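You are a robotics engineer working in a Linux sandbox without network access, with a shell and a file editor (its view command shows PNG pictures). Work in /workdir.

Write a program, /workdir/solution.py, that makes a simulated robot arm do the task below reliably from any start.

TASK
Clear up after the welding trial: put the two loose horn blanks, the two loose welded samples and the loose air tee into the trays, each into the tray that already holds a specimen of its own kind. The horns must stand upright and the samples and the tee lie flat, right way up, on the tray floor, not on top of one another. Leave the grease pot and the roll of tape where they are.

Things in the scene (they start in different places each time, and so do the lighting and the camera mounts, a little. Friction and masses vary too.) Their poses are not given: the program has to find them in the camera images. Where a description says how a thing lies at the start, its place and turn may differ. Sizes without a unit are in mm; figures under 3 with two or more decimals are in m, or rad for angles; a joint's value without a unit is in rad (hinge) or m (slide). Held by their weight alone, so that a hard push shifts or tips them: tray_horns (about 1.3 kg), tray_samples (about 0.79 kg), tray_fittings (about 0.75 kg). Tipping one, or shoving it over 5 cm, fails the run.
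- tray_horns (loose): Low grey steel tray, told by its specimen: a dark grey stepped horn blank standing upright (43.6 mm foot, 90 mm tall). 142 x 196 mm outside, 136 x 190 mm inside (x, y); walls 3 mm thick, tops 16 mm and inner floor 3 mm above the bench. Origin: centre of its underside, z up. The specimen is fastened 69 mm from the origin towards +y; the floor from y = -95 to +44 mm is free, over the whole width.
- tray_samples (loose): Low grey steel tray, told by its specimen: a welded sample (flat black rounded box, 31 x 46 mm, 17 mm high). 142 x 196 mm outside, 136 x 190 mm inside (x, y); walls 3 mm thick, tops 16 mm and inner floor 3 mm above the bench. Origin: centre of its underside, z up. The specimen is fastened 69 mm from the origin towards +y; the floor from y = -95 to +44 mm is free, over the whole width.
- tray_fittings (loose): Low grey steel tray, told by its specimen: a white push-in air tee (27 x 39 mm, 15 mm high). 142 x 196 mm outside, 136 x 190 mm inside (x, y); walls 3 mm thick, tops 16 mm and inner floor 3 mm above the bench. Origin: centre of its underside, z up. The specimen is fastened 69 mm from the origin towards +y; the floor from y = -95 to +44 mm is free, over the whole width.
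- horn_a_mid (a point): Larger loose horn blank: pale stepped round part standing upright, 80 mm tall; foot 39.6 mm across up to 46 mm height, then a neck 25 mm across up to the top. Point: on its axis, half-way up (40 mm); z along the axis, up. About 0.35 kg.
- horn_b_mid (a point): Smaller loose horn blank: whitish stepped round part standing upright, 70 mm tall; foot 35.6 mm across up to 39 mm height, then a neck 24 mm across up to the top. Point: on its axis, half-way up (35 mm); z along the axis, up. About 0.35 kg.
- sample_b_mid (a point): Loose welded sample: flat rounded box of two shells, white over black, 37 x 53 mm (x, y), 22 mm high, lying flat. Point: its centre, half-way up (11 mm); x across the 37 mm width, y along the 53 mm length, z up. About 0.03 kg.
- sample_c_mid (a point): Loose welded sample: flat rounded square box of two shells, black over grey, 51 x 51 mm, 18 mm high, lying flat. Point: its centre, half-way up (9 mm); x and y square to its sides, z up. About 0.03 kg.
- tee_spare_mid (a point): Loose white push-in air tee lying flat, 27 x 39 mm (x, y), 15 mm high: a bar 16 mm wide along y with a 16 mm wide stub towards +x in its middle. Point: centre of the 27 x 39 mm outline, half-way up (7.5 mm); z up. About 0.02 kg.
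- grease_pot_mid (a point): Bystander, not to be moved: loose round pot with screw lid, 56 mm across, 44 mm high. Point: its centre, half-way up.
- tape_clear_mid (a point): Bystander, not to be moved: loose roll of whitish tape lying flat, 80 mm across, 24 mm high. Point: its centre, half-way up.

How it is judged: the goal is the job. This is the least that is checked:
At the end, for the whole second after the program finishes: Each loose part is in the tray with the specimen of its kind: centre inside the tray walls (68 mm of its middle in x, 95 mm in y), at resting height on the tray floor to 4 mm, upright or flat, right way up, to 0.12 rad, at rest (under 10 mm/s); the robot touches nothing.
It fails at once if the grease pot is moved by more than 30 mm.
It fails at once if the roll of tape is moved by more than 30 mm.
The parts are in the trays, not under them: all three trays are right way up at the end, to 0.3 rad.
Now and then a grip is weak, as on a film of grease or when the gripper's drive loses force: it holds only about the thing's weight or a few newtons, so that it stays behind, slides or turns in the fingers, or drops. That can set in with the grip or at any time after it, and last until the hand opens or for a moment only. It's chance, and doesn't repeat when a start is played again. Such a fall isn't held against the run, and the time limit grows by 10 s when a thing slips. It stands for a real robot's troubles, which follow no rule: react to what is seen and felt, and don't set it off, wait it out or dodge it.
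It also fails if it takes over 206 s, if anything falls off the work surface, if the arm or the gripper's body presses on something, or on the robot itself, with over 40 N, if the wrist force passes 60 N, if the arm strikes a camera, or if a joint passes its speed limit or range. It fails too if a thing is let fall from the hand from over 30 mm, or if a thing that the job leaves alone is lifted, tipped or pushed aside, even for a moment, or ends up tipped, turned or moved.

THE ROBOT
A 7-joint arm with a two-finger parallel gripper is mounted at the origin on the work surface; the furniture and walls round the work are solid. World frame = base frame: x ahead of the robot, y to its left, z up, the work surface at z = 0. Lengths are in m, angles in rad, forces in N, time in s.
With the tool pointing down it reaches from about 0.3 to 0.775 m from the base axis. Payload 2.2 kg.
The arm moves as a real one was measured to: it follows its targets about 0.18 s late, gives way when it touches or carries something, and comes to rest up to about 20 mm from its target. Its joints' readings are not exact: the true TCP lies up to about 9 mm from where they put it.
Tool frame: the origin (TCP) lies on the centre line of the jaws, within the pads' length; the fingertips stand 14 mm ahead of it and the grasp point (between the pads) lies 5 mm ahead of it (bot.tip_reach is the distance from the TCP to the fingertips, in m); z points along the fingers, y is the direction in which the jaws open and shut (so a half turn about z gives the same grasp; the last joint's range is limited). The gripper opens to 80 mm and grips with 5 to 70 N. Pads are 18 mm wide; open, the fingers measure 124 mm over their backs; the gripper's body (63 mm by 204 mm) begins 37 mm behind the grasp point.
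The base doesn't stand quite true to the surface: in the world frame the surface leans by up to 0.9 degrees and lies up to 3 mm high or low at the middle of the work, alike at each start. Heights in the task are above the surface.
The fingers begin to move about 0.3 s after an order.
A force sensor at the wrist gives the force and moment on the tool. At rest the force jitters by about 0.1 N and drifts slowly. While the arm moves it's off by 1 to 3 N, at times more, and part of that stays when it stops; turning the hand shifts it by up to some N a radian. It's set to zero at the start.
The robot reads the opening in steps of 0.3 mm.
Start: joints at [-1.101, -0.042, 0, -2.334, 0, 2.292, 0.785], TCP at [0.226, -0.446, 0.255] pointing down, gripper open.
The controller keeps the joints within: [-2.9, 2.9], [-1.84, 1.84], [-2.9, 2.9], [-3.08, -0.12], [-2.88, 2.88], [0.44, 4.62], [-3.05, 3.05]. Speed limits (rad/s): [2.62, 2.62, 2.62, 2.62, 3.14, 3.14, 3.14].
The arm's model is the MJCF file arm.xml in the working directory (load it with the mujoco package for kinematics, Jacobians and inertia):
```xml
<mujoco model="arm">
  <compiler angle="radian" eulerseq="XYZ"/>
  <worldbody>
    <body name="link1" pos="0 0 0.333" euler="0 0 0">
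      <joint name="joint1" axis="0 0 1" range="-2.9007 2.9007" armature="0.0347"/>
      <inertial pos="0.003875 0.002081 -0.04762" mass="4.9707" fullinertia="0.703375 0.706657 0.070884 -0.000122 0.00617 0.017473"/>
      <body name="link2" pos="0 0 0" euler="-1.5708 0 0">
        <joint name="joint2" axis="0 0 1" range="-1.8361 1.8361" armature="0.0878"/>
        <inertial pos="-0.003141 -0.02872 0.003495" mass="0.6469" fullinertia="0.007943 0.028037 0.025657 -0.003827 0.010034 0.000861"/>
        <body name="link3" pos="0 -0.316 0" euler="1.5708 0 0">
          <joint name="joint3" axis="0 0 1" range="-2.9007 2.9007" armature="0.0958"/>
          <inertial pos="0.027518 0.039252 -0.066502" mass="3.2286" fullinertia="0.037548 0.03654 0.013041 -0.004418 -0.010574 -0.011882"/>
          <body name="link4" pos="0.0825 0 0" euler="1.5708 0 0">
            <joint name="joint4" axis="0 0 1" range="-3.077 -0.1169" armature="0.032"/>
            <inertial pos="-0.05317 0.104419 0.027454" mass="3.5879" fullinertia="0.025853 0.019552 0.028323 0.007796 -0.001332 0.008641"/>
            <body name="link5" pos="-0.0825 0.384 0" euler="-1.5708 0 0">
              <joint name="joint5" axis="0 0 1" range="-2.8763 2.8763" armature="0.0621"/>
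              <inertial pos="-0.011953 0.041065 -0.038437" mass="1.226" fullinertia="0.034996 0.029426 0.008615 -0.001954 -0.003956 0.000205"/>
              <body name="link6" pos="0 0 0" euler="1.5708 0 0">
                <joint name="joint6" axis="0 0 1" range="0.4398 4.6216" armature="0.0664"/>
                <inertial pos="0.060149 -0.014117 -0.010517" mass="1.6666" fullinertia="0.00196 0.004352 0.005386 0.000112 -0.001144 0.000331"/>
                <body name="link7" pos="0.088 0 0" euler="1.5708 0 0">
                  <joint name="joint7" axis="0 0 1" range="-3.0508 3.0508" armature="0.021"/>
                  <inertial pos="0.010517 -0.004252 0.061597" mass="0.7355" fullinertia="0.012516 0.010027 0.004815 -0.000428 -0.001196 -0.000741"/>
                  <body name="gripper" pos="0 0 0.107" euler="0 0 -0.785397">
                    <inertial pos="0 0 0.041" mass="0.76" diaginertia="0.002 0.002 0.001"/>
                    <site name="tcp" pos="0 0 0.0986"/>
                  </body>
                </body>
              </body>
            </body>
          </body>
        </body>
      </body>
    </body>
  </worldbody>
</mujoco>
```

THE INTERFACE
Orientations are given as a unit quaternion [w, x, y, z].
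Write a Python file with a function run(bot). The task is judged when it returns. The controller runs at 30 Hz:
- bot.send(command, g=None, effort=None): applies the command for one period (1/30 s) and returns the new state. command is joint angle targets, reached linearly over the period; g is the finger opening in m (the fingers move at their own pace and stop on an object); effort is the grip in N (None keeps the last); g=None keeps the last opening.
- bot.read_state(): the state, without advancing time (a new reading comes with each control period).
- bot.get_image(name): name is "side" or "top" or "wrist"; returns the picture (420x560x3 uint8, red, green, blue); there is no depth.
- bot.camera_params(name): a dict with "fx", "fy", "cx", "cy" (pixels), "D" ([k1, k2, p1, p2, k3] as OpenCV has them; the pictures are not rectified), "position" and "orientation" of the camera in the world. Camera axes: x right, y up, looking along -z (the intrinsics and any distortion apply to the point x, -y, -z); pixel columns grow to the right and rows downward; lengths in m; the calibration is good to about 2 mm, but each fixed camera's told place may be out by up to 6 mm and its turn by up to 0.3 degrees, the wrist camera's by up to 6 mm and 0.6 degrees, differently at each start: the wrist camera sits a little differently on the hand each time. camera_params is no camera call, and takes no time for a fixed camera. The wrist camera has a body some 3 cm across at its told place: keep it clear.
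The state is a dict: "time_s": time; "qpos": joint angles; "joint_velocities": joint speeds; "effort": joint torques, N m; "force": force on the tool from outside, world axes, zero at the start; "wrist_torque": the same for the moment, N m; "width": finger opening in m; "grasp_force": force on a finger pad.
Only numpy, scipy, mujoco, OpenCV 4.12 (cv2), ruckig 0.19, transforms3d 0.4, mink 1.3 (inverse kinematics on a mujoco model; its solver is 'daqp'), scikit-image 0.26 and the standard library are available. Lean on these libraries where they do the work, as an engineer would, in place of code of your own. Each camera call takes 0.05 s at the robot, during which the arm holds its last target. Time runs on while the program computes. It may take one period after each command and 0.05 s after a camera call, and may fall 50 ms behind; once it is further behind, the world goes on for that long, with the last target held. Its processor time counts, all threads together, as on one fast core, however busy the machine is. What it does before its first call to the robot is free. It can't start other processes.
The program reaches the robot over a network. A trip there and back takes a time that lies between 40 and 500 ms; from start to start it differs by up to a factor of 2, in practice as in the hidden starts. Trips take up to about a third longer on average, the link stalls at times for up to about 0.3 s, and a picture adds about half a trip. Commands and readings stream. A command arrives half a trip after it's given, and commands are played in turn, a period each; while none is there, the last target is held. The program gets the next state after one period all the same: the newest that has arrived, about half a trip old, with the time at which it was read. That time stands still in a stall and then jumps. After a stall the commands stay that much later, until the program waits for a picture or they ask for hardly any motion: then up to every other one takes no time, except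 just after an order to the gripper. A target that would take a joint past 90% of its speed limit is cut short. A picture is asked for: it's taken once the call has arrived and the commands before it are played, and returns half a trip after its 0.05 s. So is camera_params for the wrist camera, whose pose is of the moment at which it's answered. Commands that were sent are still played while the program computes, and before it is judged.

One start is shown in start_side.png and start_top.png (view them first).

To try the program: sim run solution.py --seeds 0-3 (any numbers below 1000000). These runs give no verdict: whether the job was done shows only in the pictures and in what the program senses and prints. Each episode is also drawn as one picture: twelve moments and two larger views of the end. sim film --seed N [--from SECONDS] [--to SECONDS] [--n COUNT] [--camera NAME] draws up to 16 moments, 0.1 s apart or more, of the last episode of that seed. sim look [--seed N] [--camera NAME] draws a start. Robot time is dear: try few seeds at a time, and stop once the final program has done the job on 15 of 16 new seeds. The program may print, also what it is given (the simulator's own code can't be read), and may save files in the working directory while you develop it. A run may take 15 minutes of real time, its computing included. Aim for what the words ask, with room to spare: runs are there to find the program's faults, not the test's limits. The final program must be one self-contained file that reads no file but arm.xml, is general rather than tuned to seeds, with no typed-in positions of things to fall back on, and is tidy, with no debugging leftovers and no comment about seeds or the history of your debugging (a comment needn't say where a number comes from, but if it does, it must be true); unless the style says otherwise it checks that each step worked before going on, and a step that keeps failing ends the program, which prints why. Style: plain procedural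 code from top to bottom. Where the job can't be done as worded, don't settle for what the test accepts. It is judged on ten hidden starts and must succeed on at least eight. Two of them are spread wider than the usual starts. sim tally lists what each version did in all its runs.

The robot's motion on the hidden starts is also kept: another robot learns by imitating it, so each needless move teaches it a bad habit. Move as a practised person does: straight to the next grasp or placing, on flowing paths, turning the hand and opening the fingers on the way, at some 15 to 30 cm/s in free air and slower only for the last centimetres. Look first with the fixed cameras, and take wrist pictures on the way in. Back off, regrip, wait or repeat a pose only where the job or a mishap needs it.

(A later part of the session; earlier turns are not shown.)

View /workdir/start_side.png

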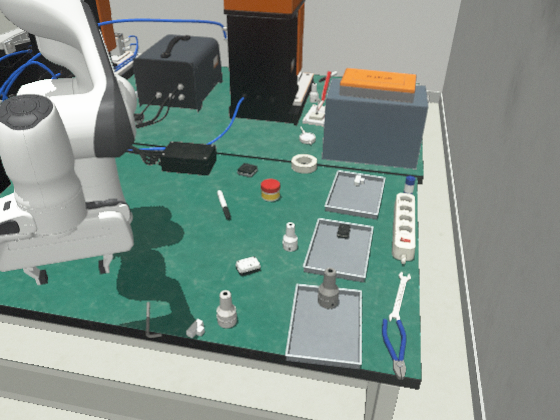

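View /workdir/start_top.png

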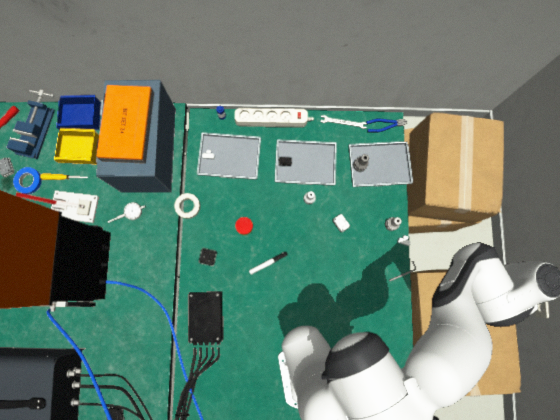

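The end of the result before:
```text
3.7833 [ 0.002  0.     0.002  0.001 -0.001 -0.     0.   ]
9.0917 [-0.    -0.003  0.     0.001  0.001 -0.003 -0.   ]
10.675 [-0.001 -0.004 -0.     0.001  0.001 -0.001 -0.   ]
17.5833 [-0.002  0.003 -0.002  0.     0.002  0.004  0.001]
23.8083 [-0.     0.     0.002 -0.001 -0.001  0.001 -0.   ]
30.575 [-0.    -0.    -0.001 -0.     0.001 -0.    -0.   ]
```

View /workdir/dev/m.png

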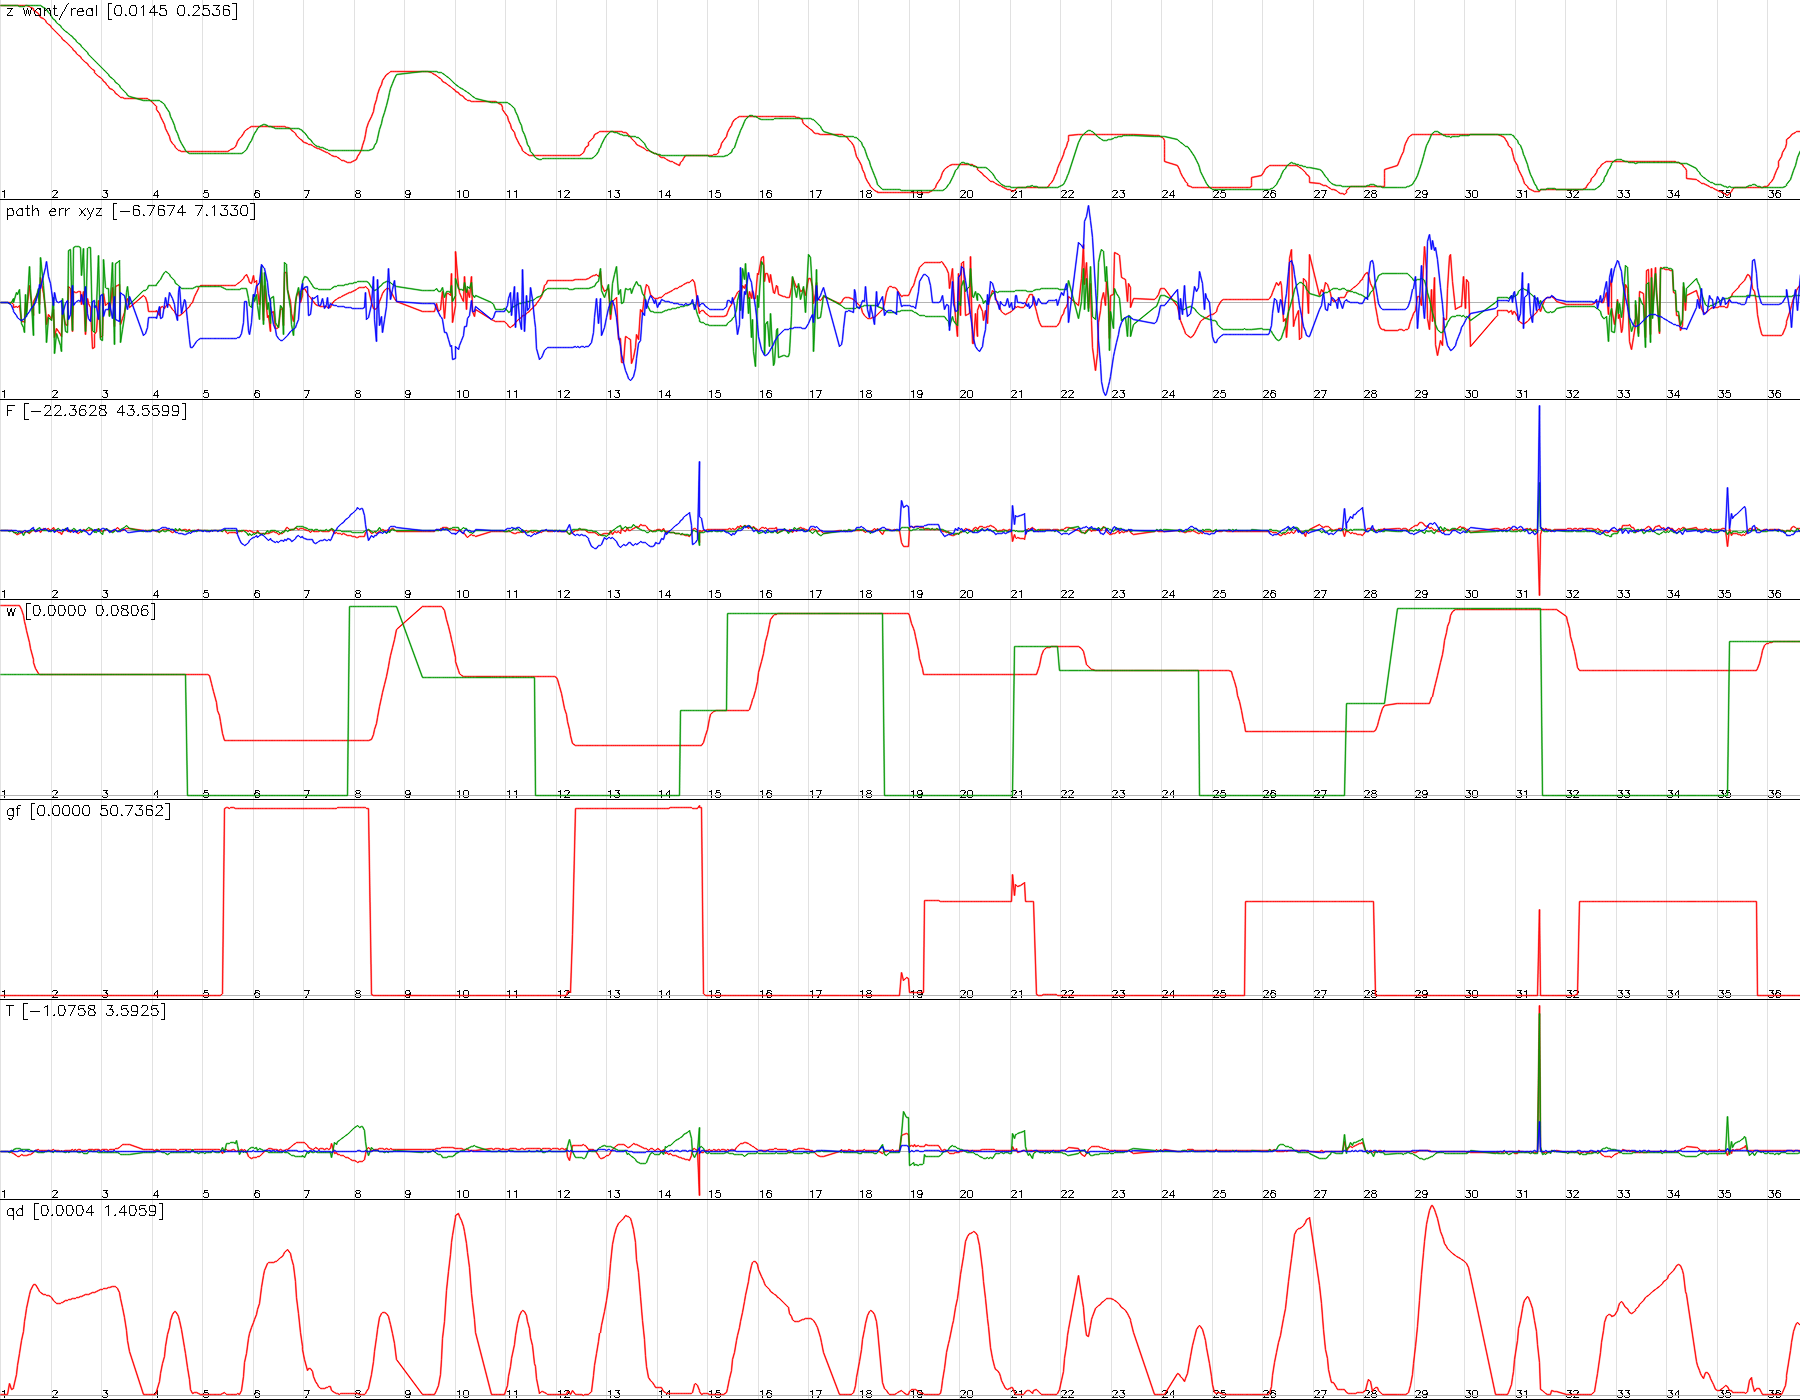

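```bash
cd /workdir; cat > dev/fitshape.py <<'E'
import sys; sys.path[:0]=['.','dev']
from show import *; from t1 import draw
from scipy.optimize import minimize
L=load(0); log,shots,top=pickle.load(open('data/exp_0.pkl','rb'))
def ev(k):
    im,s,c,_=shots[k]; R=tcp_frame(s['qpos'])[1]; return make_view(im,c,c['position']+R@[.00205,-.00218,.0016],camera_axes(c),(2.5,1.))
def rv(k): return make_view(*L['shots'][k][:4],(2.5,1.))
def pm(n): return [m for m in L['meas'] if m[1]==[n]][0]
def blk(sx,sy,h):
    return lambda x:[np.vstack([ring(sx-2*i,sy-2*i,max(x[0]-i,.5),z) for i,z in ((x[1],0),(0,x[2]),(0,h-x[4]),(x[3],h))])]
def hn(f,h):
    return lambda x:[lathe((f-x[5],0),(f,2),(f,x[0]),(x[1],x[2])),lathe((x[3],x[2]),(x[4],h))]
out=[]
for n,z,ks,f,x0 in [('sample_b',7.1,[1],blk(37,53,22),[7,3,3,3,5]),('sample_c',6.3,[2],blk(51,51,18),[7,3,3,3,5]),('horn_a',5,[2,3,7],hn(39.6,80),[34,30,46,25,23,1]),('horn_b',4,[4],hn(35.6,70),[30,27,39,24,21,1])]:
    m=pm(n); V=[rv(m[0])]+[ev(k) for k in ks]; P=[m[3].copy() for v in V]
    for p in P: p[2]=z/1e3
    x=np.array(x0,float); rot=n[0]=='s'
    for it in range(4):
        P=[refine([v],f(x),p,[.003,.003,0,.05*rot])[0] for v,p in zip(V,P)]
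        o=minimize(lambda x:-sum(best_move([v],f(x),p,lattice([4e-4,4e-4,0,0],5),1 if it>1 else 0)[1] for v,p in zip(V,P))/len(V)+2e-4*((x-x0)**2).sum(),x,method='Nelder-Mead',options=dict(initial_simplex=np.vstack([x,x+np.eye(len(x))*1.5]),maxfev=300)); x=o.x
    print(n,x,o.fun,[refine([v],f(x),p,[.003,.003,.008,.05*rot])[0]*1e3 for v,p in zip(V,P)])
    for v,p in zip(V,P):
        u=np.clip(project(v,p[:3]+[0,0,.025]).astype(int)-75,0,[410,270]); out.append(draw(v,[(n,f(x),p)],(*u,150,150),3))
out+=[out[0]*0]*2
cv2.imwrite('dev/m.png',np.vstack([np.hstack(out[i:i+4]) for i in (0,4,8)]))
E
OMP_NUM_THREADS=1 python dev/fitshape.py
```

View /workdir/dev/m.png

```text
sample_b [6.361 1.644 6.856 3.055 9.582] -1.4018912152640912 [array([ 346.069, -281.069,    7.1  , 1367.8  ]), array([ 345.154, -278.279,    5.62 , 1358.55 ])]
sample_c [7.168 2.936 7.633 2.555 8.155] -1.3164016730882455 [array([502.135, -99.325,   6.3  , 212.   ]), array([ 498.4 , -102.13,   -1.18,  209.  ])]
horn_a [36.982 31.311 42.15  25.14  23.483  2.728] -0.8817283177089464 [array([471.555,  45.77 ,   4.48 ,   0.   ]), array([473.25,  44.06,   4.52,   0.  ]), array([471.75 ,  46.145,   6.52 ,   0.   ]), array([472.695,  42.41 ,   5.96 ,   0.   ])]
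horn_b [32.341 28.305 40.731 22.982 20.763 -1.461] -1.2233026762461063 [array([464.785, 193.465,   3.48 ,   0.   ]), array([464.41, 193.27,   5.  ,   0.  ])]
```

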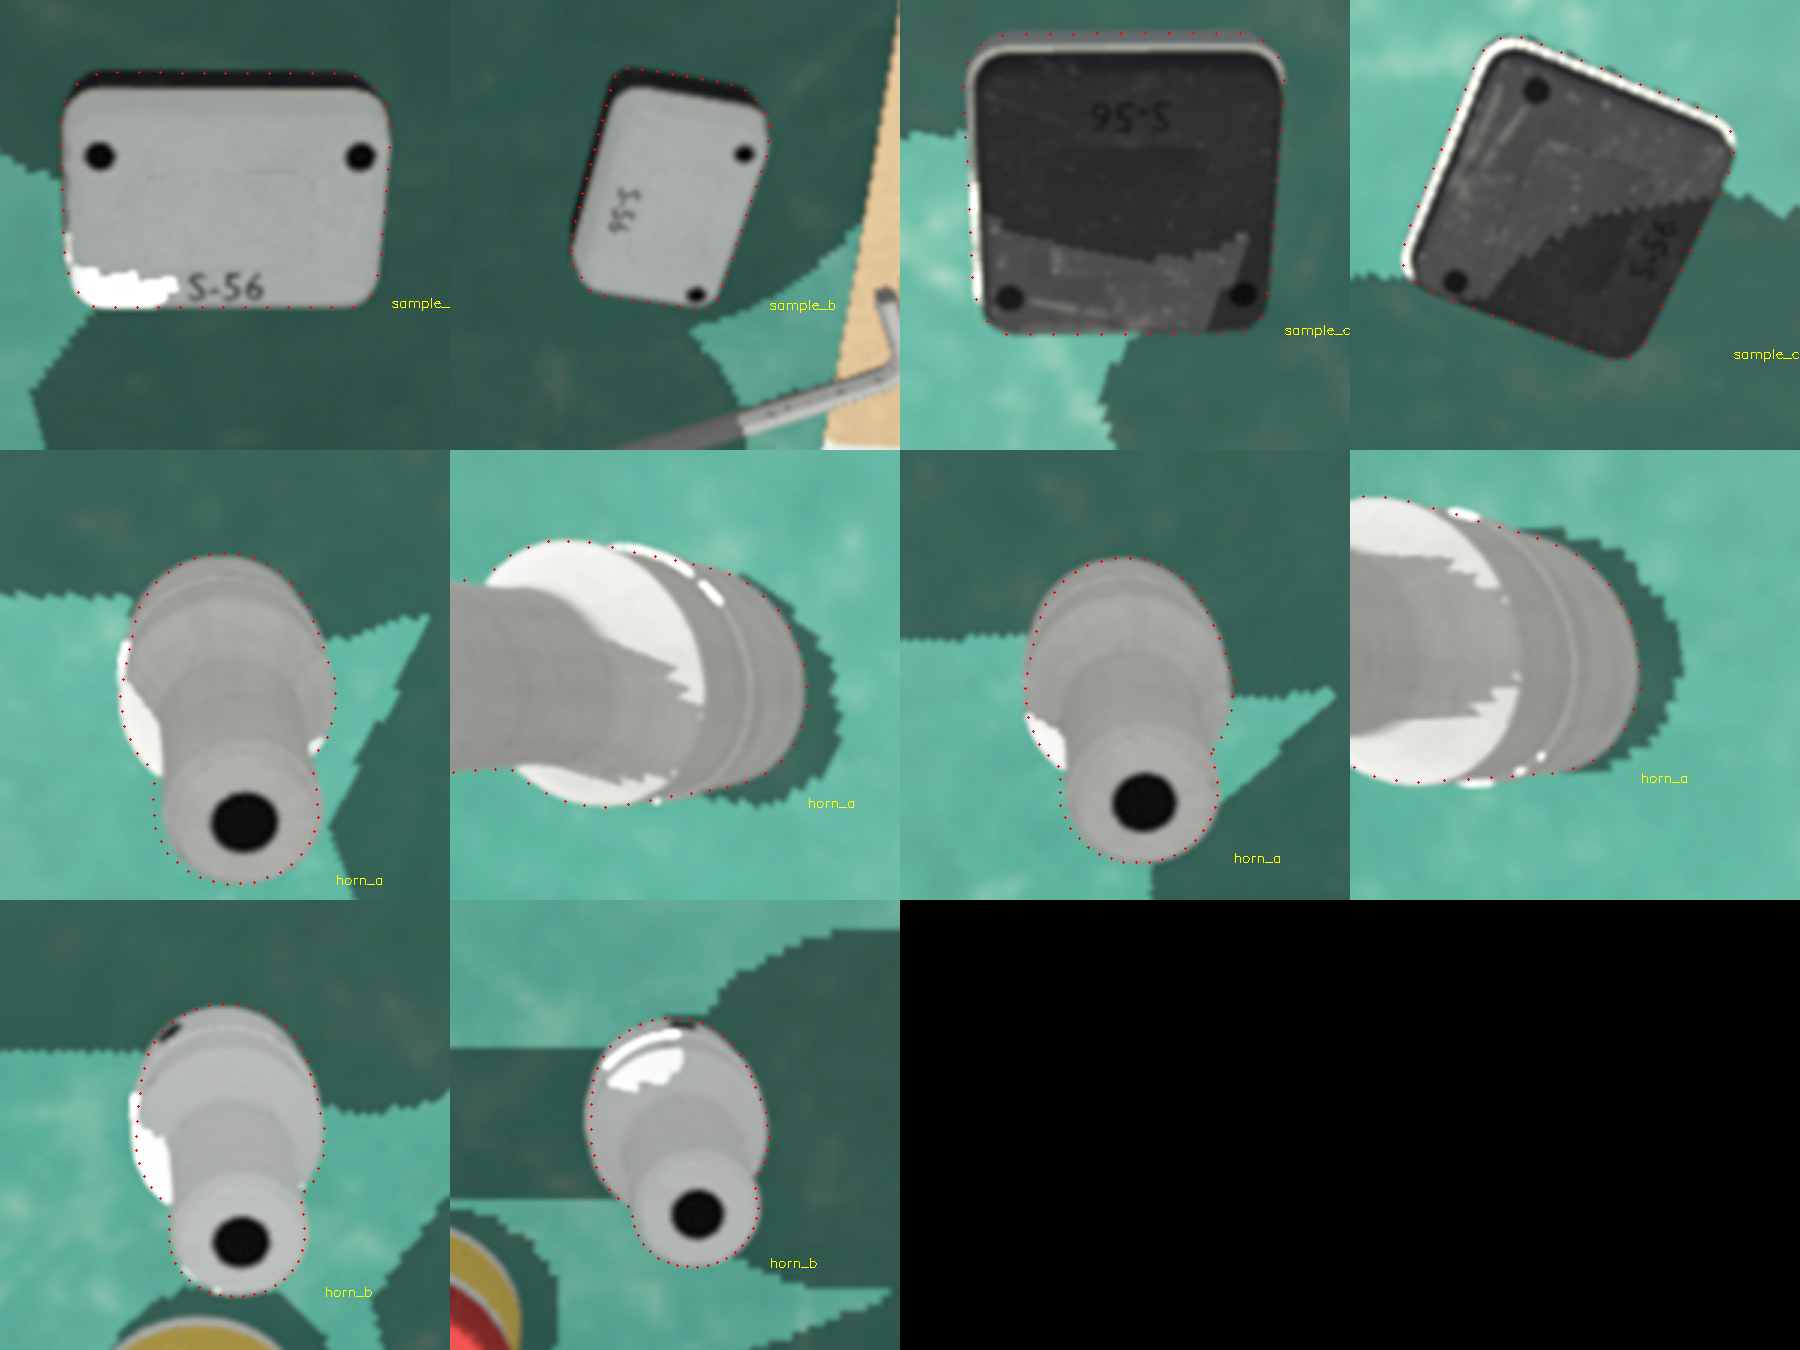

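```bash
cd /workdir; python - <<'E'
s=open('solution.py').read()
def rep(a,b):
    global s
    assert s.count(a)==1,a; s=s.replace(a,b)
def between(a,b,new):
    global s
    i=s.index(a); j=s.index(b,i) if b else len(s); s=s[:i]+new+s[j:]
between('def block(','TRAY_HALF =','''def block(size_x, size_y, height, corner, draft, x=0.0):
    """Vertices of a rounded box that narrows by the draft to its top and bottom, from sizes in mm."""
    levels = ((0.8 * draft, 0), (0, 0.4 * height), (0, 0.55 * height), (draft, height))
    return np.vstack([ring(size_x - 2 * inset, size_y - 2 * inset, corner - inset, z, x) for inset, z in levels])


def lathe(*levels):
    """Vertices of a round solid, from (diameter, height) pairs in mm."""
    return np.vstack([ring(d, d, d / 2, z) for d, z in levels])


def grip(yaw, span, depth, x=0.0, height=18.5, tilt=0.0):
    """A way to hold a part: the hand's pose on it as it lies and as it is set down, and the
    part's size across and along the pads."""
    hand = np.array([x * MM, 0, height * MM, yaw, tilt])
    return Record(hand=hand, setting=hand, span=span * MM, depth=depth * MM)


def horn(foot, shoulder, neck, height, tone=0.8):
    """An upright horn; the neck tapers a little, and its size is given where it is gripped."""
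    shape = [lathe((foot - 1, 0), (foot, shoulder - 9), (foot - 8, shoulder - 2)),
             lathe((neck + 1.2, shoulder - 2), (neck - 0.6, height))]
    posts = np.array([[0, 0, foot / 2, shoulder], [0, 0, neck / 2 + 1, height]]) * MM
    grips = [grip(yaw, neck, foot, height=shoulder + 19) for yaw in np.arange(0, 2 * np.pi, np.pi / 8)]
    kind = Record(tray="horns", shape=shape, posts=posts, grips=grips, period=0, tone=tone,
                  effort=50, weight=3.4, lift=30 * MM, height_error=1.5 * MM)

    # Toppled, it lies with its neck towards +x. It is gripped at a slant and turned up on the way.
    along = shoulder + 15.5
    slanted = grip(np.pi, neck, foot, along - height / 2, foot / 2 + 3.5, -np.pi / 4)
    slanted.setting = np.array([0, 0, along * MM, 0, np.pi / 4])
    lying = {"shape": [solid[:, ::-1] + np.array([-height / 2, 0, foot / 2]) * MM for solid in shape],
             "posts": np.array([[x * (height - foot) / 2, 0, foot / 2, foot] for x in (-1, 0, 1)]) * MM,
             "grips": [slanted], "period": 2 * np.pi, "effort": 70, "lift": 70 * MM}
    kind.postures = [kind, Record(**vars(kind) | lying)]
    return kind


def flat_part(tray, shape, size, period, tone, height_error, x=0.0):
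    """A flat part; x is where it is gripped over its length."""
    size_x, size_y, height = size
    posts = np.array([[i * (size_x / 2 - 8), j * (size_y / 2 - 8), 8, height]
                      for i in (-1, 0, 1) for j in (-1, 0, 1)]) * MM
    grips = [grip(yaw, size_x, size_y) for yaw in (-np.pi / 2, np.pi / 2)]
    grips += [grip(yaw, size_y, size_x + 2 * abs(x), x) for yaw in (0, np.pi)]
    kind = Record(tray=tray, shape=shape, posts=posts, grips=grips, period=period, tone=tone,
                  effort=25, weight=0.3, lift=17 * MM, height_error=height_error)
    kind.postures = [kind]
    return kind


TEE_SHAPE = [block(16, 39, 15, 2, 0.7, x=-5.5), block(26, 16, 15, 2, 0.7, x=0.5)]
KINDS = {
    "horn_a": horn(39.6, 46, 23.3, 80),
    "horn_b": horn(35.6, 39, 21, 70),
    "sample_b": flat_part("samples", [block(37, 53, 22, 6.5, 3)], (37, 53, 22), np.pi, 0.95, 3 * MM),
    "sample_c": flat_part("samples", [block(51, 51, 18, 7, 3)], (51, 51, 18), np.pi / 2, 0.4, 4 * MM),
    "tee": flat_part("fittings", TEE_SHAPE, (27, 39, 15), 2 * np.pi, 0.95, 2 * MM, x=-5.5),
}
SPECIMENS = {
    "horns": horn(43.6, 52, 26, 90, tone=0.55),
    "samples": flat_part("samples", [block(31, 46, 17, 6, 2)], (31, 46, 17), np.pi, 0.35, 4 * MM),
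    "fittings": KINDS["tee"],
}
TRAY_SHAPE = [block(142, 196, 16, 1, 0)]
''')
between('    return Record(trays=trays','def obstacles','''    parts = find_parts(top, side, trays, bystanders)
    return Record(trays=trays, bystanders=bystanders, parts=parts, heights=[], bench=np.zeros(3))


def bench_height(scene, xy):
    return scene.bench[0] + (xy - BENCH_MIDDLE) @ scene.bench[1:]


def note_height(scene, xy, z, error):
    """Refit the plane of the bench, as the arm's readings have it, with one more measured height."""
    scene.heights.append(np.r_[1, xy - BENCH_MIDDLE, z] / error)
    rows = np.vstack([np.c_[np.diag(1 / BENCH_DOUBT), np.zeros(3)], scene.heights])
    scene.bench = np.linalg.lstsq(rows[:, :3], rows[:, 3], rcond=None)[0]
    for pose in [*scene.trays.values(), *(part.pose for part in scene.parts if not part.measured)]:
        pose[2] = bench_height(scene, pose[:2])


def shift_layout(scene, offset):
    """Correct what the fixed cameras saw by the mean of the offsets found from close up."""
    shift = offset / sum(part.measured for part in scene.parts)
    for pose in [*scene.trays.values(), *scene.bystanders, *(part.pose for part in scene.parts if not part.measured)]:
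        pose[:2] += shift


def floor_height(scene, xy):
    """The height of the bench or, inside a tray, of its floor."""
    inside = any(box_distance(to_local(tray, xy), TRAY_HALF) < 0 for tray in scene.trays.values())
    return bench_height(scene, xy) + TRAY_FLOOR * inside


''')
rep("posts = [CELL_LIMITS, scene.bystanders]","posts = [CELL_LIMITS, scene.bystanders + np.outer(bench_height(scene, scene.bystanders[:, :2]), [0, 0, 0, 1])]")
rep("KERNEL = np.stack","BENCH_MIDDLE = np.array([0.5, 0.0])\nBENCH_DOUBT = np.array([8 * MM, 0.012, 0.012])  # of its height and its two slopes\nKERNEL = np.stack")
rep("pose=pose * [1, 1, 0, 1], measured=False, done=False))","pose=pose * [1, 1, 0, 1], measured=False, done=False))")
rep("velocity=np.zeros(7), acceleration=np.zeros(7), sliding","velocity=np.zeros(7), sliding")
between("    before = arm.joints.q\n","    DATA.qpos[:] = qpos\n    mujoco.mj_forward","""    qpos = arm.joints.q
    target = mink.SE3.from_rotation_and_translation(mink.SO3.from_matrix(hand_rotation(pose)), pose[:3])
    arm.tasks[0].set_target(target)
    for _ in range(2):
        arm.joints.integrate_inplace(mink.solve_ik(arm.joints, arm.tasks, 1.0, "daqp", 1e-6, limits=arm.limits), 1.0)
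    onward = (arm.joints.q - qpos) / PERIOD
    velocity, acceleration = (onward + arm.velocity) / 2, np.clip((onward - arm.velocity) / PERIOD, -6, 6)
    arm.sliding = np.clip(arm.sliding + velocity * PERIOD / 0.002, -1, 1)
    arm.velocity, arm.stride, arm.pose = onward, pose - arm.pose, pose

""")
rep("torque, arm.acceleration)","torque, acceleration)")
rep('''"""Send one period of motion. The target leads the wanted joint angles by as much as the arm
    gives under its damping, inertia, friction and load."""''','''"""Send one period of motion; the pose is reached a period later. The target leads the wanted
    joint angles by as much as the arm gives under its damping, inertia, friction and load."""''')
rep('''def wait_for(''','''def ease_off(arm):
    """Stop pressing: take the height at which the hand is held up as the wanted one."""
    arm.joints.update(arm.state["qpos"])
    arm.pose = np.r_[tcp(arm), arm.pose[3:]]
    arm.velocity, arm.sliding = np.zeros(7), np.zeros(7)


def wait_for(''')
rep('''    step(arm, arm.pose)
    image =''','''    follow(arm, [arm.pose] * 2)
    image =''')
between("def part_bars","def gaps",'''def part_bars(kind, hold, sag=0.0):
    """The underside of a held part, lowered by as much as it may have slid in the fingers."""
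    below, tilt = hold.setting[2] + sag, hold.setting[4]
    if kind.tray == "horns":
        return np.array([[below * np.sin(tilt), -below * np.cos(tilt), 0, hold.depth / 2]])
    edge = hold.depth / 2 - 8 * MM
    return np.array([[x, -below, hold.span / 2 - 8 * MM, 8 * MM] for x in (-edge, 0, edge)])


''')
rep("np.clip(glide, 0.04, 0.18), 0.6, end_speed)","np.clip(glide, 0.04, 0.16), 0.45, end_speed)")
between("LOOK_RISE =",None,'''LOOK_RISE = 70 * MM
FINGER_ROOM = 26 * MM
RELEASE_ROOM = 12 * MM
SAG = 9 * MM
TOUCH = 3.5
EMPTY = 6 * MM
MAX_TRIES = 6
NO_POSTS = np.empty((0, 4))


def hand_on(pose, hold):
    return np.r_[to_world(pose, hold.hand[:3]), pose[3] + hold.hand[3], hold.hand[4]]


def opening_for(hold):
    return min(hold.span + FINGER_ROOM, 0.08)


def choose_grip(arm, scene, part):
    """The grip with the most room around the hand and the least turning, and the hand's pose for it."""
    holds, posts = part.kind.grips, obstacles(scene, part)
    poses = np.array([hand_on(part.pose, hold) for hold in holds])
    reachable = within_yaw_range(poses)
    room = np.array([clearance(pose[None], hand_bars(opening_for(hold)), posts)[0] for pose, hold in zip(poses, holds)])
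    spans = np.array([hold.span for hold in holds])
    best = (2 * MM * np.abs(poses[:, 3] - arm.pose[3]) + 0.1 * spans - np.minimum(room, 20 * MM) + ~reachable).argmin()
    print('  grip', part.name, np.round(poses[best], 3), 'room', round(room[best] * 1e3, 1))
    if np.hypot(*poses[best, :2]) > REACH:
        raise Stop(f"{part.name} is out of reach")
    return holds[best], poses[best]


def choose_place(arm, scene, part, hold):
    """The hand's pose for setting a part down with room around it, leaving space for its fellow."""
    tray = scene.trays[part.kind.tray]
    fellows = [other for other in scene.parts if other is not part and other.kind.tray == part.kind.tray]
    wanted = [0, -0.025 if not fellows else 0.003 if fellows[0].done else -0.058]
    spots = np.array([[x, y, TRAY_FLOOR + hold.setting[2]]
                      for x in np.arange(-36, 37, 12) * MM for y in np.arange(-70, 25, 4) * MM])
    yaws = tray[3] + np.arange(0, 2 * np.pi, np.pi / 4 if part.kind.tray == "horns" else np.pi / 2)
    poses = np.vstack([np.c_[to_world(tray, spots), np.full((len(spots), 2), [yaw, hold.setting[4]])] for yaw in yaws])
    reachable = within_yaw_range(poses)
    wrists = poses[:, :2] + 0.2 * np.sin(poses[:, 4:]) * np.c_[np.cos(poses[:, 3]), np.sin(poses[:, 3])]
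    reachable &= np.hypot(*wrists.T) < REACH
    bars = np.vstack([hand_bars(hold.span + RELEASE_ROOM), part_bars(part.kind, hold)])
    room = clearance(poses, bars, obstacles(scene, part))
    astray = np.tile(np.linalg.norm(spots[:, :2] - wanted, axis=1), len(yaws))
    best = (0.15 * astray + 2 * MM * np.abs(poses[:, 3] - arm.pose[3]) - np.minimum(room, 14 * MM) + ~reachable).argmin()
    print('  place', np.round(poses[best], 3), np.round(to_local(tray, poses[best, :2]), 3), 'room', round(room[best] * 1e3, 1))
    return poses[best]


def fit_closely(view, kind, pose):
    turns = bool(kind.period)
    pose, _ = refine([view], kind.shape, pose, [3 * MM, 3 * MM, 6 * MM, 0.15 * turns])
    return refine([view], kind.shape, pose, [MM, MM, 3 * MM, 0.03 * turns])[0]


def measure(view, kind, guess):
    """The pose of a part that lies near the guess in a wrist picture, or None if it is not there."""
    yaws = guess[3] + np.array([-0.25, 0, 0.25] if kind.period else [0])
    pose = fit_closely(view, kind, search([view], kind.shape, guess, 24 * MM, 1.5 * MM, yaws)[0])
    print('  measured', np.round(pose, 4), np.round((pose - guess) * 1e3, 1), round(support(view, kind.shape, pose), 2))
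    return pose if support(view, kind.shape, pose) > 0.8 else None


def spot_anywhere(view, scene, part):
    """The posture and pose of a stray part that is anywhere in a wrist picture, or None."""
    others = [other.pose[:2] for other in scene.parts if other is not part]
    others = np.array(others + [specimen_pose(tray)[:2] for tray in scene.trays.values()] + list(scene.bystanders[:, :2]))
    tiles = BENCH[::10, ::10].reshape(-1, 2)
    pixels = project(view, np.c_[tiles, np.zeros(len(tiles))])
    tiles = tiles[((pixels > 0) & (pixels < view.image.shape[1::-1])).all(1)]
    found = []
    for kind in part.kind.postures:
        fits = [search([view], kind.shape, np.r_[tile, floor_height(scene, tile), 0], 20 * MM, 2.5 * MM, all_yaws(kind, 0.26))
                for tile in tiles]
        fits = [fit for fit in fits if np.linalg.norm(others - fit[0][:2], axis=1).min() > 22 * MM]
        for pose, _ in sorted(fits, key=lambda fit: -fit[1])[:6]:
            pose = fit_closely(view, kind, pose)
            found.append((support(view, kind.shape, pose), kind, pose))
        share, kind, pose = max(found, key=lambda fit: fit[0], default=(0, None, None))
        print('  spot', share, pose, kind is KINDS[part.name])
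        if share > 0.9:
            break
    return (kind, pose) if share > 0.72 else None


def hunt(arm, scene, part, view):
    """Find a part that is not where it should be: in the picture at hand, then from higher up."""
    found = spot_anywhere(view, scene, part)
    for offset in ([0, 0], [0, 0.16], [0, -0.16]):
        if found:
            break
        above = np.r_[part.pose[:2] + offset, 0.24, 0, 0]
        above[:2] *= min(1, 0.62 / np.hypot(*above[:2]))
        above[3] = np.clip(arm.pose[3], -1.5, 1.5)
        follow(arm, plan(arm.pose, above, hand_bars(arm.opening), obstacles(scene)))
        found = spot_anywhere(wrist_view(arm), scene, part)
    if not found:
        raise Stop(f"{part.name} is lost from sight")
    part.kind, part.pose = found


def approach(arm, scene, part):
    """Go to just above a part and measure it. Return the grip to use, or None if it lies elsewhere."""
    hold, pose = choose_grip(arm, scene, part)
    bars, posts = hand_bars(opening_for(hold)), obstacles(scene)
    pose[:3] -= LOOK_RISE * hand_rotation(pose)[:, 2]
    pose[2] = max(pose[2], needed_height(pose[None], bars, posts)[0])
    path = plan(arm.pose, pose, bars, posts)
    clear = np.argmax(path[:, 2] > min(arm.pose[2] + 25 * MM, path[:, 2].max() - MM))
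    follow(arm, path[:clear])
    arm.opening = opening_for(hold)
    if not follow(arm, path[clear:]):
        raise Stop(f"the hand bumped into something on its way to {part.name}")

    view = wrist_view(arm)
    seen = measure(view, part.kind, part.pose)
    if seen is None:
        hunt(arm, scene, part, view)
        part.measured = True
        return None
    if not part.measured:
        note_height(scene, seen[:2], seen[2], part.kind.height_error)
    floor = floor_height(scene, seen[:2])
    if not part.measured or seen[2] < floor + 6 * MM:
        sight = seen[:3] - view.position
        seen[:3] += sight * (floor - seen[2]) / sight[2]
    if not part.measured:
        part.measured = True
        shift_layout(scene, seen[:2] - part.pose[:2])
    part.pose = seen
    if part.name == "sample_b" and tone_error(view, part.kind, seen) > 0.4:
        raise Stop(f"{part.name} lies upside down")
    return hold


def lies_in_its_tray(scene, part):
    """Whether a part is the right way up on the floor of its tray, resting on nothing else."""
    tray, own, others = scene.trays[part.kind.tray], posts_at(part.pose, part.kind.posts), obstacles(scene, part)
    apart = np.linalg.norm(own[:, None, :2] - others[:, :2], axis=-1) - own[:, None, 2] - others[:, 2]
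    return (part.kind is KINDS[part.name] and box_distance(to_local(tray, part.pose[:2]), TRAY_HALF) < 0
            and part.pose[2] < floor_height(scene, part.pose[:2]) + 3 * MM and apart.min() > 3 * MM)


def open_fingers(arm, opening):
    enough = min(arm.state["width"] + 4 * MM, opening - MM)
    arm.opening = opening
    if not wait_for(arm, lambda state: state["width"] > enough, 3.0):
        raise Stop("the fingers do not open")


def grasp(arm, part, hold):
    """Come down on a part and close the fingers. Return whether they hold something of its size."""
    goal = hand_on(part.pose, hold)
    goal[3] = arm.pose[3] + (goal[3] - arm.pose[3] + np.pi) % (2 * np.pi) - np.pi
    path = plan(arm.pose, goal, hand_bars(arm.opening), NO_POSTS, drop=35 * MM)
    free = arm.state["force"][2]

    def blocked(arm):
        return arm.state["force"][2] > free + 6

    arrived = follow(arm, path[:-5], blocked)
    if arrived:
        arm.opening, arm.effort = 0.0, part.kind.effort
        arrived = follow(arm, path[-5:], blocked)
    if not arrived:
        print('  blocked', tcp(arm), goal)
        ease_off(arm)
    if arrived or arm.pose[2] < goal[2] + 6 * MM:
        arm.opening, arm.effort = 0.0, part.kind.effort
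        wait_for(arm, lambda state: state["width"] < hold.span - 6 * MM
                 or state["width"] < hold.span + 3 * MM and state["grasp_force"] > 0.5 * arm.effort, 1.8)
        print('  grasped err', np.round((tcp(arm) - goal[:3]) * 1e3, 1), 'w', arm.state['width'], round(arm.state['grasp_force']), arm.state['force'].round(1), arm.state['time_s'])
        if abs(arm.state["width"] - hold.span) < 5 * MM:
            return True
    open_fingers(arm, opening_for(hold))
    return False


def carry_and_place(arm, scene, part, hold):
    """Take the held part to its tray, lower it until it touches and let go.

    Return whether all felt as it should; if not, the part's pose is where to look for it.
    """
    def slipped(arm):
        weights.append(arm.state["force"][2])
        return arm.state["width"] < width - 4 * MM

    def landed(arm):
        return arm.state["width"] < width - 4 * MM or arm.state["force"][2] > hanging + TOUCH

    gripped_at, gripped_width = tcp(arm)[2] - part.pose[2], arm.state["width"]
    goal = choose_place(arm, scene, part, hold)
    bars = np.vstack([hand_bars(hold.span), part_bars(part.kind, hold, SAG)])
    for _ in range(MAX_TRIES):
        width, weights, arm.load = arm.state["width"], [], part.kind.weight
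        path = plan(arm.pose, goal + [0, 0, 6 * MM, 0, 0], bars, obstacles(scene, part),
                    part.kind.lift, 15 * MM, CREEP, (0.0, -0.12, 0.12, -0.25, 0.25))
        last = np.flatnonzero(path[:, 2] > goal[2] + 30 * MM)[-1]
        touched = follow(arm, path[:last], slipped)
        position = tcp(arm)
        if touched:
            hanging = np.median(weights[len(weights) // 2:])
            creep = path[-1] - np.outer(np.arange(1, 30), [0, 0, CREEP * PERIOD, 0, 0])
            follow(arm, np.vstack([path[last:], creep]), landed)
            position, touched = tcp(arm), arm.state["width"] > width - 4 * MM
        arm.load = 0.0
        if touched or wait_for(arm, lambda state: state["width"] < EMPTY, 0.9):
            break
    else:
        raise Stop(f"{part.name} cannot be carried to its tray")

    print('  placed', touched, np.round((position - goal[:3]) * 1e3, 1), 'w', arm.state['width'], arm.state['force'].round(1), arm.state['time_s'], scene.bench.round(4))
    part.kind, yaw = KINDS[part.name], arm.pose[3] - hold.setting[3]
    part.pose = np.r_[position - turn(yaw) @ hold.setting[:3], yaw]
    part.pose[2] = floor_height(scene, part.pose[:2])
    if not touched:
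        return False
    unmoved = abs(arm.state["width"] - gripped_width) < MM
    ease_off(arm)
    open_fingers(arm, min(width + RELEASE_ROOM, 0.08))
    if hold.setting[4] or not unmoved or abs(position[2] - gripped_at - part.pose[2]) > 6 * MM:
        return False
    note_height(scene, position[:2], position[2] - gripped_at - TRAY_FLOOR, 2 * MM)
    return True


def put_away(arm, scene, part):
    for _ in range(MAX_TRIES):
        hold = approach(arm, scene, part)
        if hold is None:
            continue
        if lies_in_its_tray(scene, part) or grasp(arm, part, hold) and carry_and_place(arm, scene, part, hold):
            return
        print(f"{part.name} may not be in its place; looking again")
    raise Stop(f"{part.name} is still not in its tray after {MAX_TRIES} tries")


def run(bot):
    try:
        scene = survey(bot)
        arm = start_arm(bot)
        # The tall horns go first, so that the hand has room to come down on the flat parts.
        while waiting := [part for part in scene.parts if not part.done]:
            part = min(waiting, key=lambda p: (p.kind.tray != "horns", np.linalg.norm(p.pose[:2] - arm.pose[:2])))
            put_away(arm, scene, part)
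            part.done = True
        clear = np.r_[arm.pose[:2], max(arm.pose[2], 0.09), arm.pose[3:]]
        follow(arm, [*plan(arm.pose, clear, hand_bars(arm.opening), NO_POSTS), clear, clear])
        print("All five parts are in their trays.")
    except Stop as reason:
        print("Stopped:", reason)
''')
open('solution.py','w').write(s)
E
sed -i 's/st\[.force.\]=np.array(\[0,0,10.\*(g==0 and a.load>0 and a.stride\[2\]<0 and a.pose\[2\]<s.hold.hand\[2\]+.003)\])/st["force"]=np.array([0,0,10.*(g==0 and a.load>0 and a.stride[2]<0 and a.pose[2]<s.hold.setting[2]+.003)])/; s/^S.start_arm=start;/S.tone_error_=S.tone_error; S.tone_error=lambda v,k,p: 0 if v.position[2]<.5 else S.tone_error_(v,k,p)\nS.start_arm=start;/' dev/fake.py
OMP_NUM_THREADS=1 python dev/fake.py 0 1 2| tail -4 && python dev/wrap.py && sim run dev/logged.py --seeds 1-3
```

```text
  place [ 0.565  0.036  0.021 -1.657  0.   ] [-0.    0.01] room 10.5
  placed True [-0. -0.  0.] w 0.051000000000000004 [ 0.  0. 10.] 27.06666666666717 [-0.0002 -0.0022  0.0004]
All five parts are in their trays.
T 27.93333333333388 cpu 0.8052654600000002 vmax 0.2994315349129572 qd [0.67 1.24 0.21 1.37 0.21 0.97 1.11]
seed 1: ran (35.63 s, 0.4 s of it while the program computed)
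  peaks (forces smoothed over 0.04 s; joint_speed as a share of its limit): {'wrist_N': 7.25, 'joint_speed': 0.5}
  printed:
      grip horn_b [ 0.327 -0.284  0.058 -1.178  0.   ] room 48.3
      measured [ 0.333  -0.3004  0.0112  0.    ] [  6.4 -16.4  11.2   0. ] 1.0
      grasped err [ 0.   0.6 -0.2] w 0.020736 50 [-0.1  0.3 -0.2] 4.1083
      place [ 0.634 -0.065  0.069 -1.478  0.   ] [-0.    -0.058] room 19.2
      placed True [-0.5  1.7  2.3] w 0.020736 [-1.4 -0.1  0.6] 6.7417 [ 0.0086 -0.0032 -0.0058]
      grip horn_a [ 0.439 -0.083  0.075 -1.571  0.   ] room 37.0
      measured [ 0.4397 -0.0782  0.0069  0.    ] [ 0.9  4.4 -3.4  0. ] 0.98
      grasped err [-0.3  0.7 -0.6] w 0.023328 50 [ 0.8 -0.4  0.4] 10.5333
      place [ 0.629 -0.003  0.076 -1.478  0.   ] [0.    0.002] room 21.0
      placed True [-0.1  1.2 -0.3] w 0.02304 [-1.   0.   0.1] 12.4917 [ 0.0077  0.0047 -0.0118]
      grip sample_b [ 0.498 -0.022  0.027 -0.496  0.   ] room 26.0
      measured [ 0.5008 -0.017   0.0076  1.0453] [  3.1   4.9  -0.4 -29.7] 1.0
      grasped err [ 0.7  1.  -0.9] w 0.036864 25 [ 0.2  0.4 -0.1] 16.3917
      place [0.602 0.163 0.027 1.551 0.   ] [ 0.    -0.054] room 14.5
      placed True [0.3 1.  1.9] w 0.036864 [-2.1 -0.   8.2] 18.8917 [ 0.0077  0.0051 -0.0118]
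      grip tee [0.38  0.219 0.025 0.975 0.   ] room 15.4
      measured [0.3839 0.2305 0.0086 0.9633] [  0.6   7.3   2.6 -11.7] 1.0
      grasped err [ 0.9  1.  -0.6] w 0.038592 25 [-0.1  1.2  0.2] 22.8417
      place [ 0.637 -0.256  0.031  1.571  0.   ] [ 0.    -0.026] room 18.6
      placed True [-0.1  1.  -1.3] w 0.038592 [-4.5  3.8 12.5] 25.975 [ 0.0087  0.0003 -0.0044]
      grip sample_c [ 0.435 -0.222  0.028  1.075  0.   ] room 34.6
      measured [ 0.4345 -0.223   0.0075  1.0463] [ -0.1  -1.1  -2.1 -28.7] 1.0
      grasped err [ 0.5  0.7 -0.7] w 0.050976 25 [-0.1  1.2 -0.1] 29.875
      place [0.603 0.228 0.029 1.551 0.   ] [-0.    0.01] room 10.5
      placed True [-0.   1.   0.8] w 0.050976 [-0.8  0.5  3.6] 32.9083 [ 0.0087 -0.0005 -0.0035]
    All five parts are in their trays.
    /workdir/data/run_001_2375381.pkl
seed 2: ran (39.29 s, 0.38 s of it while the program computed)
  peaks (forces smoothed over 0.04 s; joint_speed as a share of its limit): {'wrist_N': 7.3, 'joint_speed': 0.46}
  printed:
      grip horn_a [ 0.493 -0.278  0.065 -1.178  0.   ] room 34.4
      measured [ 0.4911 -0.2837  0.0075  0.    ] [-1.4 -5.7  7.5  0. ] 1.0
      grasped err [-0.   0.7 -1.2] w 0.02304 50 [0.1 0.1 0.3] 4.4833
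      place [ 0.625 -0.3    0.075 -0.868  0.   ] [ 0.    -0.058] room 17.2
      placed True [ 0.8  0.9 -0.6] w 0.02304 [-0.5  0.1 -0.1] 6.4167 [ 0.0062 -0.0001 -0.0039]
      grip horn_b [ 0.394  0.383  0.063 -0.785  0.   ] room 20.1
      measured [0.398  0.3874 0.0078 0.    ] [3.9 4.4 3.2 0. ] 0.98
      grasped err [-0.   0.2 -1.9] w 0.0216 45 [-0.1 -0.1  0.1] 12.4333
      place [ 0.632 -0.238  0.068 -1.653  0.   ] [-0.     0.002] room 16.7
      placed True [-0.2  1.1 -1. ] w 0.021312 [-2.5  1.5  6.4] 16.4917 [0.0075 0.0001 0.0003]
      grip sample_b [ 0.421 -0.234  0.026 -1.496  0.   ] room 35.4
      measured [ 0.419  -0.2337  0.005   0.0278] [ -2.1   0.4  -2.4 -47.3] 1.0
      grasped err [ 0.2  0.8 -0.8] w 0.037152 25 [ 0.1 -0.1 -0. ] 20.6583
      place [ 0.56  -0.031  0.029 -1.657  0.   ] [ 0.    -0.054] room 14.5
      placed True [-0.4  1.1 -2. ] w 0.037152 [-4.3 -0.4 13.2] 22.95 [0.0076 0.0039 0.0012]
      grip tee [ 0.441  0.022  0.026 -1.117  0.   ] room 6.2
      measured [0.4392 0.0272 0.0076 1.993 ] [  0.8   0.3   0.4 -32. ] 1.0
      grasped err [ 0.3  0.5 -0.7] w 0.03888 25 [-0.1 -0.2 -0. ] 26.6583
      place [ 0.649  0.235  0.03  -1.64   0.   ] [-0.    -0.026] room 18.6
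      placed True [ 0.6  1.2 -6.4] w 0.03888 [-0.1 -0.5  3.8] 29.2167 [0.0074 0.0025 0.0008]
      grip sample_c [ 0.358  0.275  0.026 -1.383  0.   ] room 51.7
      measured [0.3597 0.2795 0.0057 0.1505] [  1.3   4.7  -1.5 -37.5] 1.0
      grasped err [ 0.   0.4 -1.2] w 0.050976 25 [-0.  -0.2  0.1] 33.7083
      place [ 0.566  0.034  0.028 -1.657  0.   ] [-0.    0.01] room 10.5
      placed True [ 0.   0.8 -0.3] w 0.050976 [-0.9  0.5  3.2] 36.2833 [ 0.0069 -0.0068 -0.0028]
    All five parts are in their trays.
    /workdir/data/run_003_2239478.pkl
seed 3: ran (36.03 s, 0.42 s of it while the program computed)
  peaks (forces smoothed over 0.04 s; joint_speed as a share of its limit): {'wrist_N': 6.13, 'joint_speed': 0.43}
  printed:
      grip horn_b [ 0.425 -0.259  0.058 -1.178  0.   ] room 29.0
      measured [ 0.4299 -0.2603  0.011   0.    ] [ 4.5 -1.5 11.   0. ] 1.0
      grasped err [-0.   0.6 -0.7] w 0.020448 50 [ 0.1 -0.2  0.4] 4.5
      place [ 0.646 -0.033  0.07  -1.547  0.   ] [-0.    -0.058] room 19.2
      placed True [-1.1  2.   1.1] w 0.020448 [-2.5 -0.6  4.2] 6.9417 [ 0.0092 -0.0015 -0.0054]
      grip horn_a [ 0.495 -0.136  0.076 -1.571  0.   ] room 34.5
      measured [ 0.4952 -0.1351  0.0085  0.    ] [ 0.6  1.1 -2.1  0. ] 1.0
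      grasped err [-0.6 -0.  -1. ] w 0.022464 50 [-0.6 -0.3 -0.1] 10.9
      place [ 0.645  0.028  0.077 -1.547  0.   ] [-0.     0.002] room 20.8
      placed True [ 0.3  1.1 -0.5] w 0.022464 [-0.8 -0.2  0.4] 13.1417 [ 0.009   0.0026 -0.0052]
      grip sample_c [ 0.461  0.131  0.027 -0.771  0.   ] room 15.9
      measured [0.4629 0.1376 0.0054 0.7678] [  1.9   6.8  -3.  -32.2] 1.0
      grasped err [ 0.3  0.6 -1.1] w 0.050976 25 [-0.3 -0.1  0.9] 17.4083
      place [ 0.657  0.234  0.029 -1.642  0.   ] [ 0.    -0.054] room 11.2
      placed True [-0.5  0.7 -0.3] w 0.050976 [-0.9 -0.8  4.2] 19.6083 [ 0.0087  0.0054 -0.0073]
      grip sample_b [ 0.393  0.298  0.025 -0.567  0.   ] room 26.8
      measured [0.3936 0.3024 0.0071 2.5696] [ 1.1  3.9  0.9 -5.4] 1.0
      grasped err [ 0.4  0.5 -1.2] w 0.052992000000000004 25 [-0.3 -0.3  0.8] 23.8667
      place [ 0.65   0.296  0.029 -1.642  0.   ] [-0.012  0.006] room 8.8
      placed True [-1.1  0.3 -1.9] w 0.052992000000000004 [-2.5 -1.6  7. ] 26.0667 [ 0.0089  0.0042 -0.0059]
      grip tee [ 0.454 -0.197  0.028 -2.466  0.   ] room 33.5
      measured [ 0.452  -0.1992  0.0093  5.3638] [ -2.4  -1.8  -0.6 -24.2] 1.0
      grasped err [-0.4  0.9 -1.2] w 0.027072000000000002 25 [ 0.1 -0.2 -0.1] 31.2917
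      place [ 0.628 -0.268  0.032 -1.574  0.   ] [ 0.    -0.026] room 24.6
      placed True [-0.3  0.9 -1.5] w 0.027072000000000002 [-2.5  1.6  9.4] 33.1917 [ 0.0088  0.0043 -0.0061]
    All five parts are in their trays.
    /workdir/data/run_002_2391737.pkl
seed 1 drawn, picture: /workdir/pics/film_14_1.png
seed 2 drawn, picture: /workdir/pics/film_14_2.png
seed 3 drawn, picture: /workdir/pics/film_14_3.png
3 run
```

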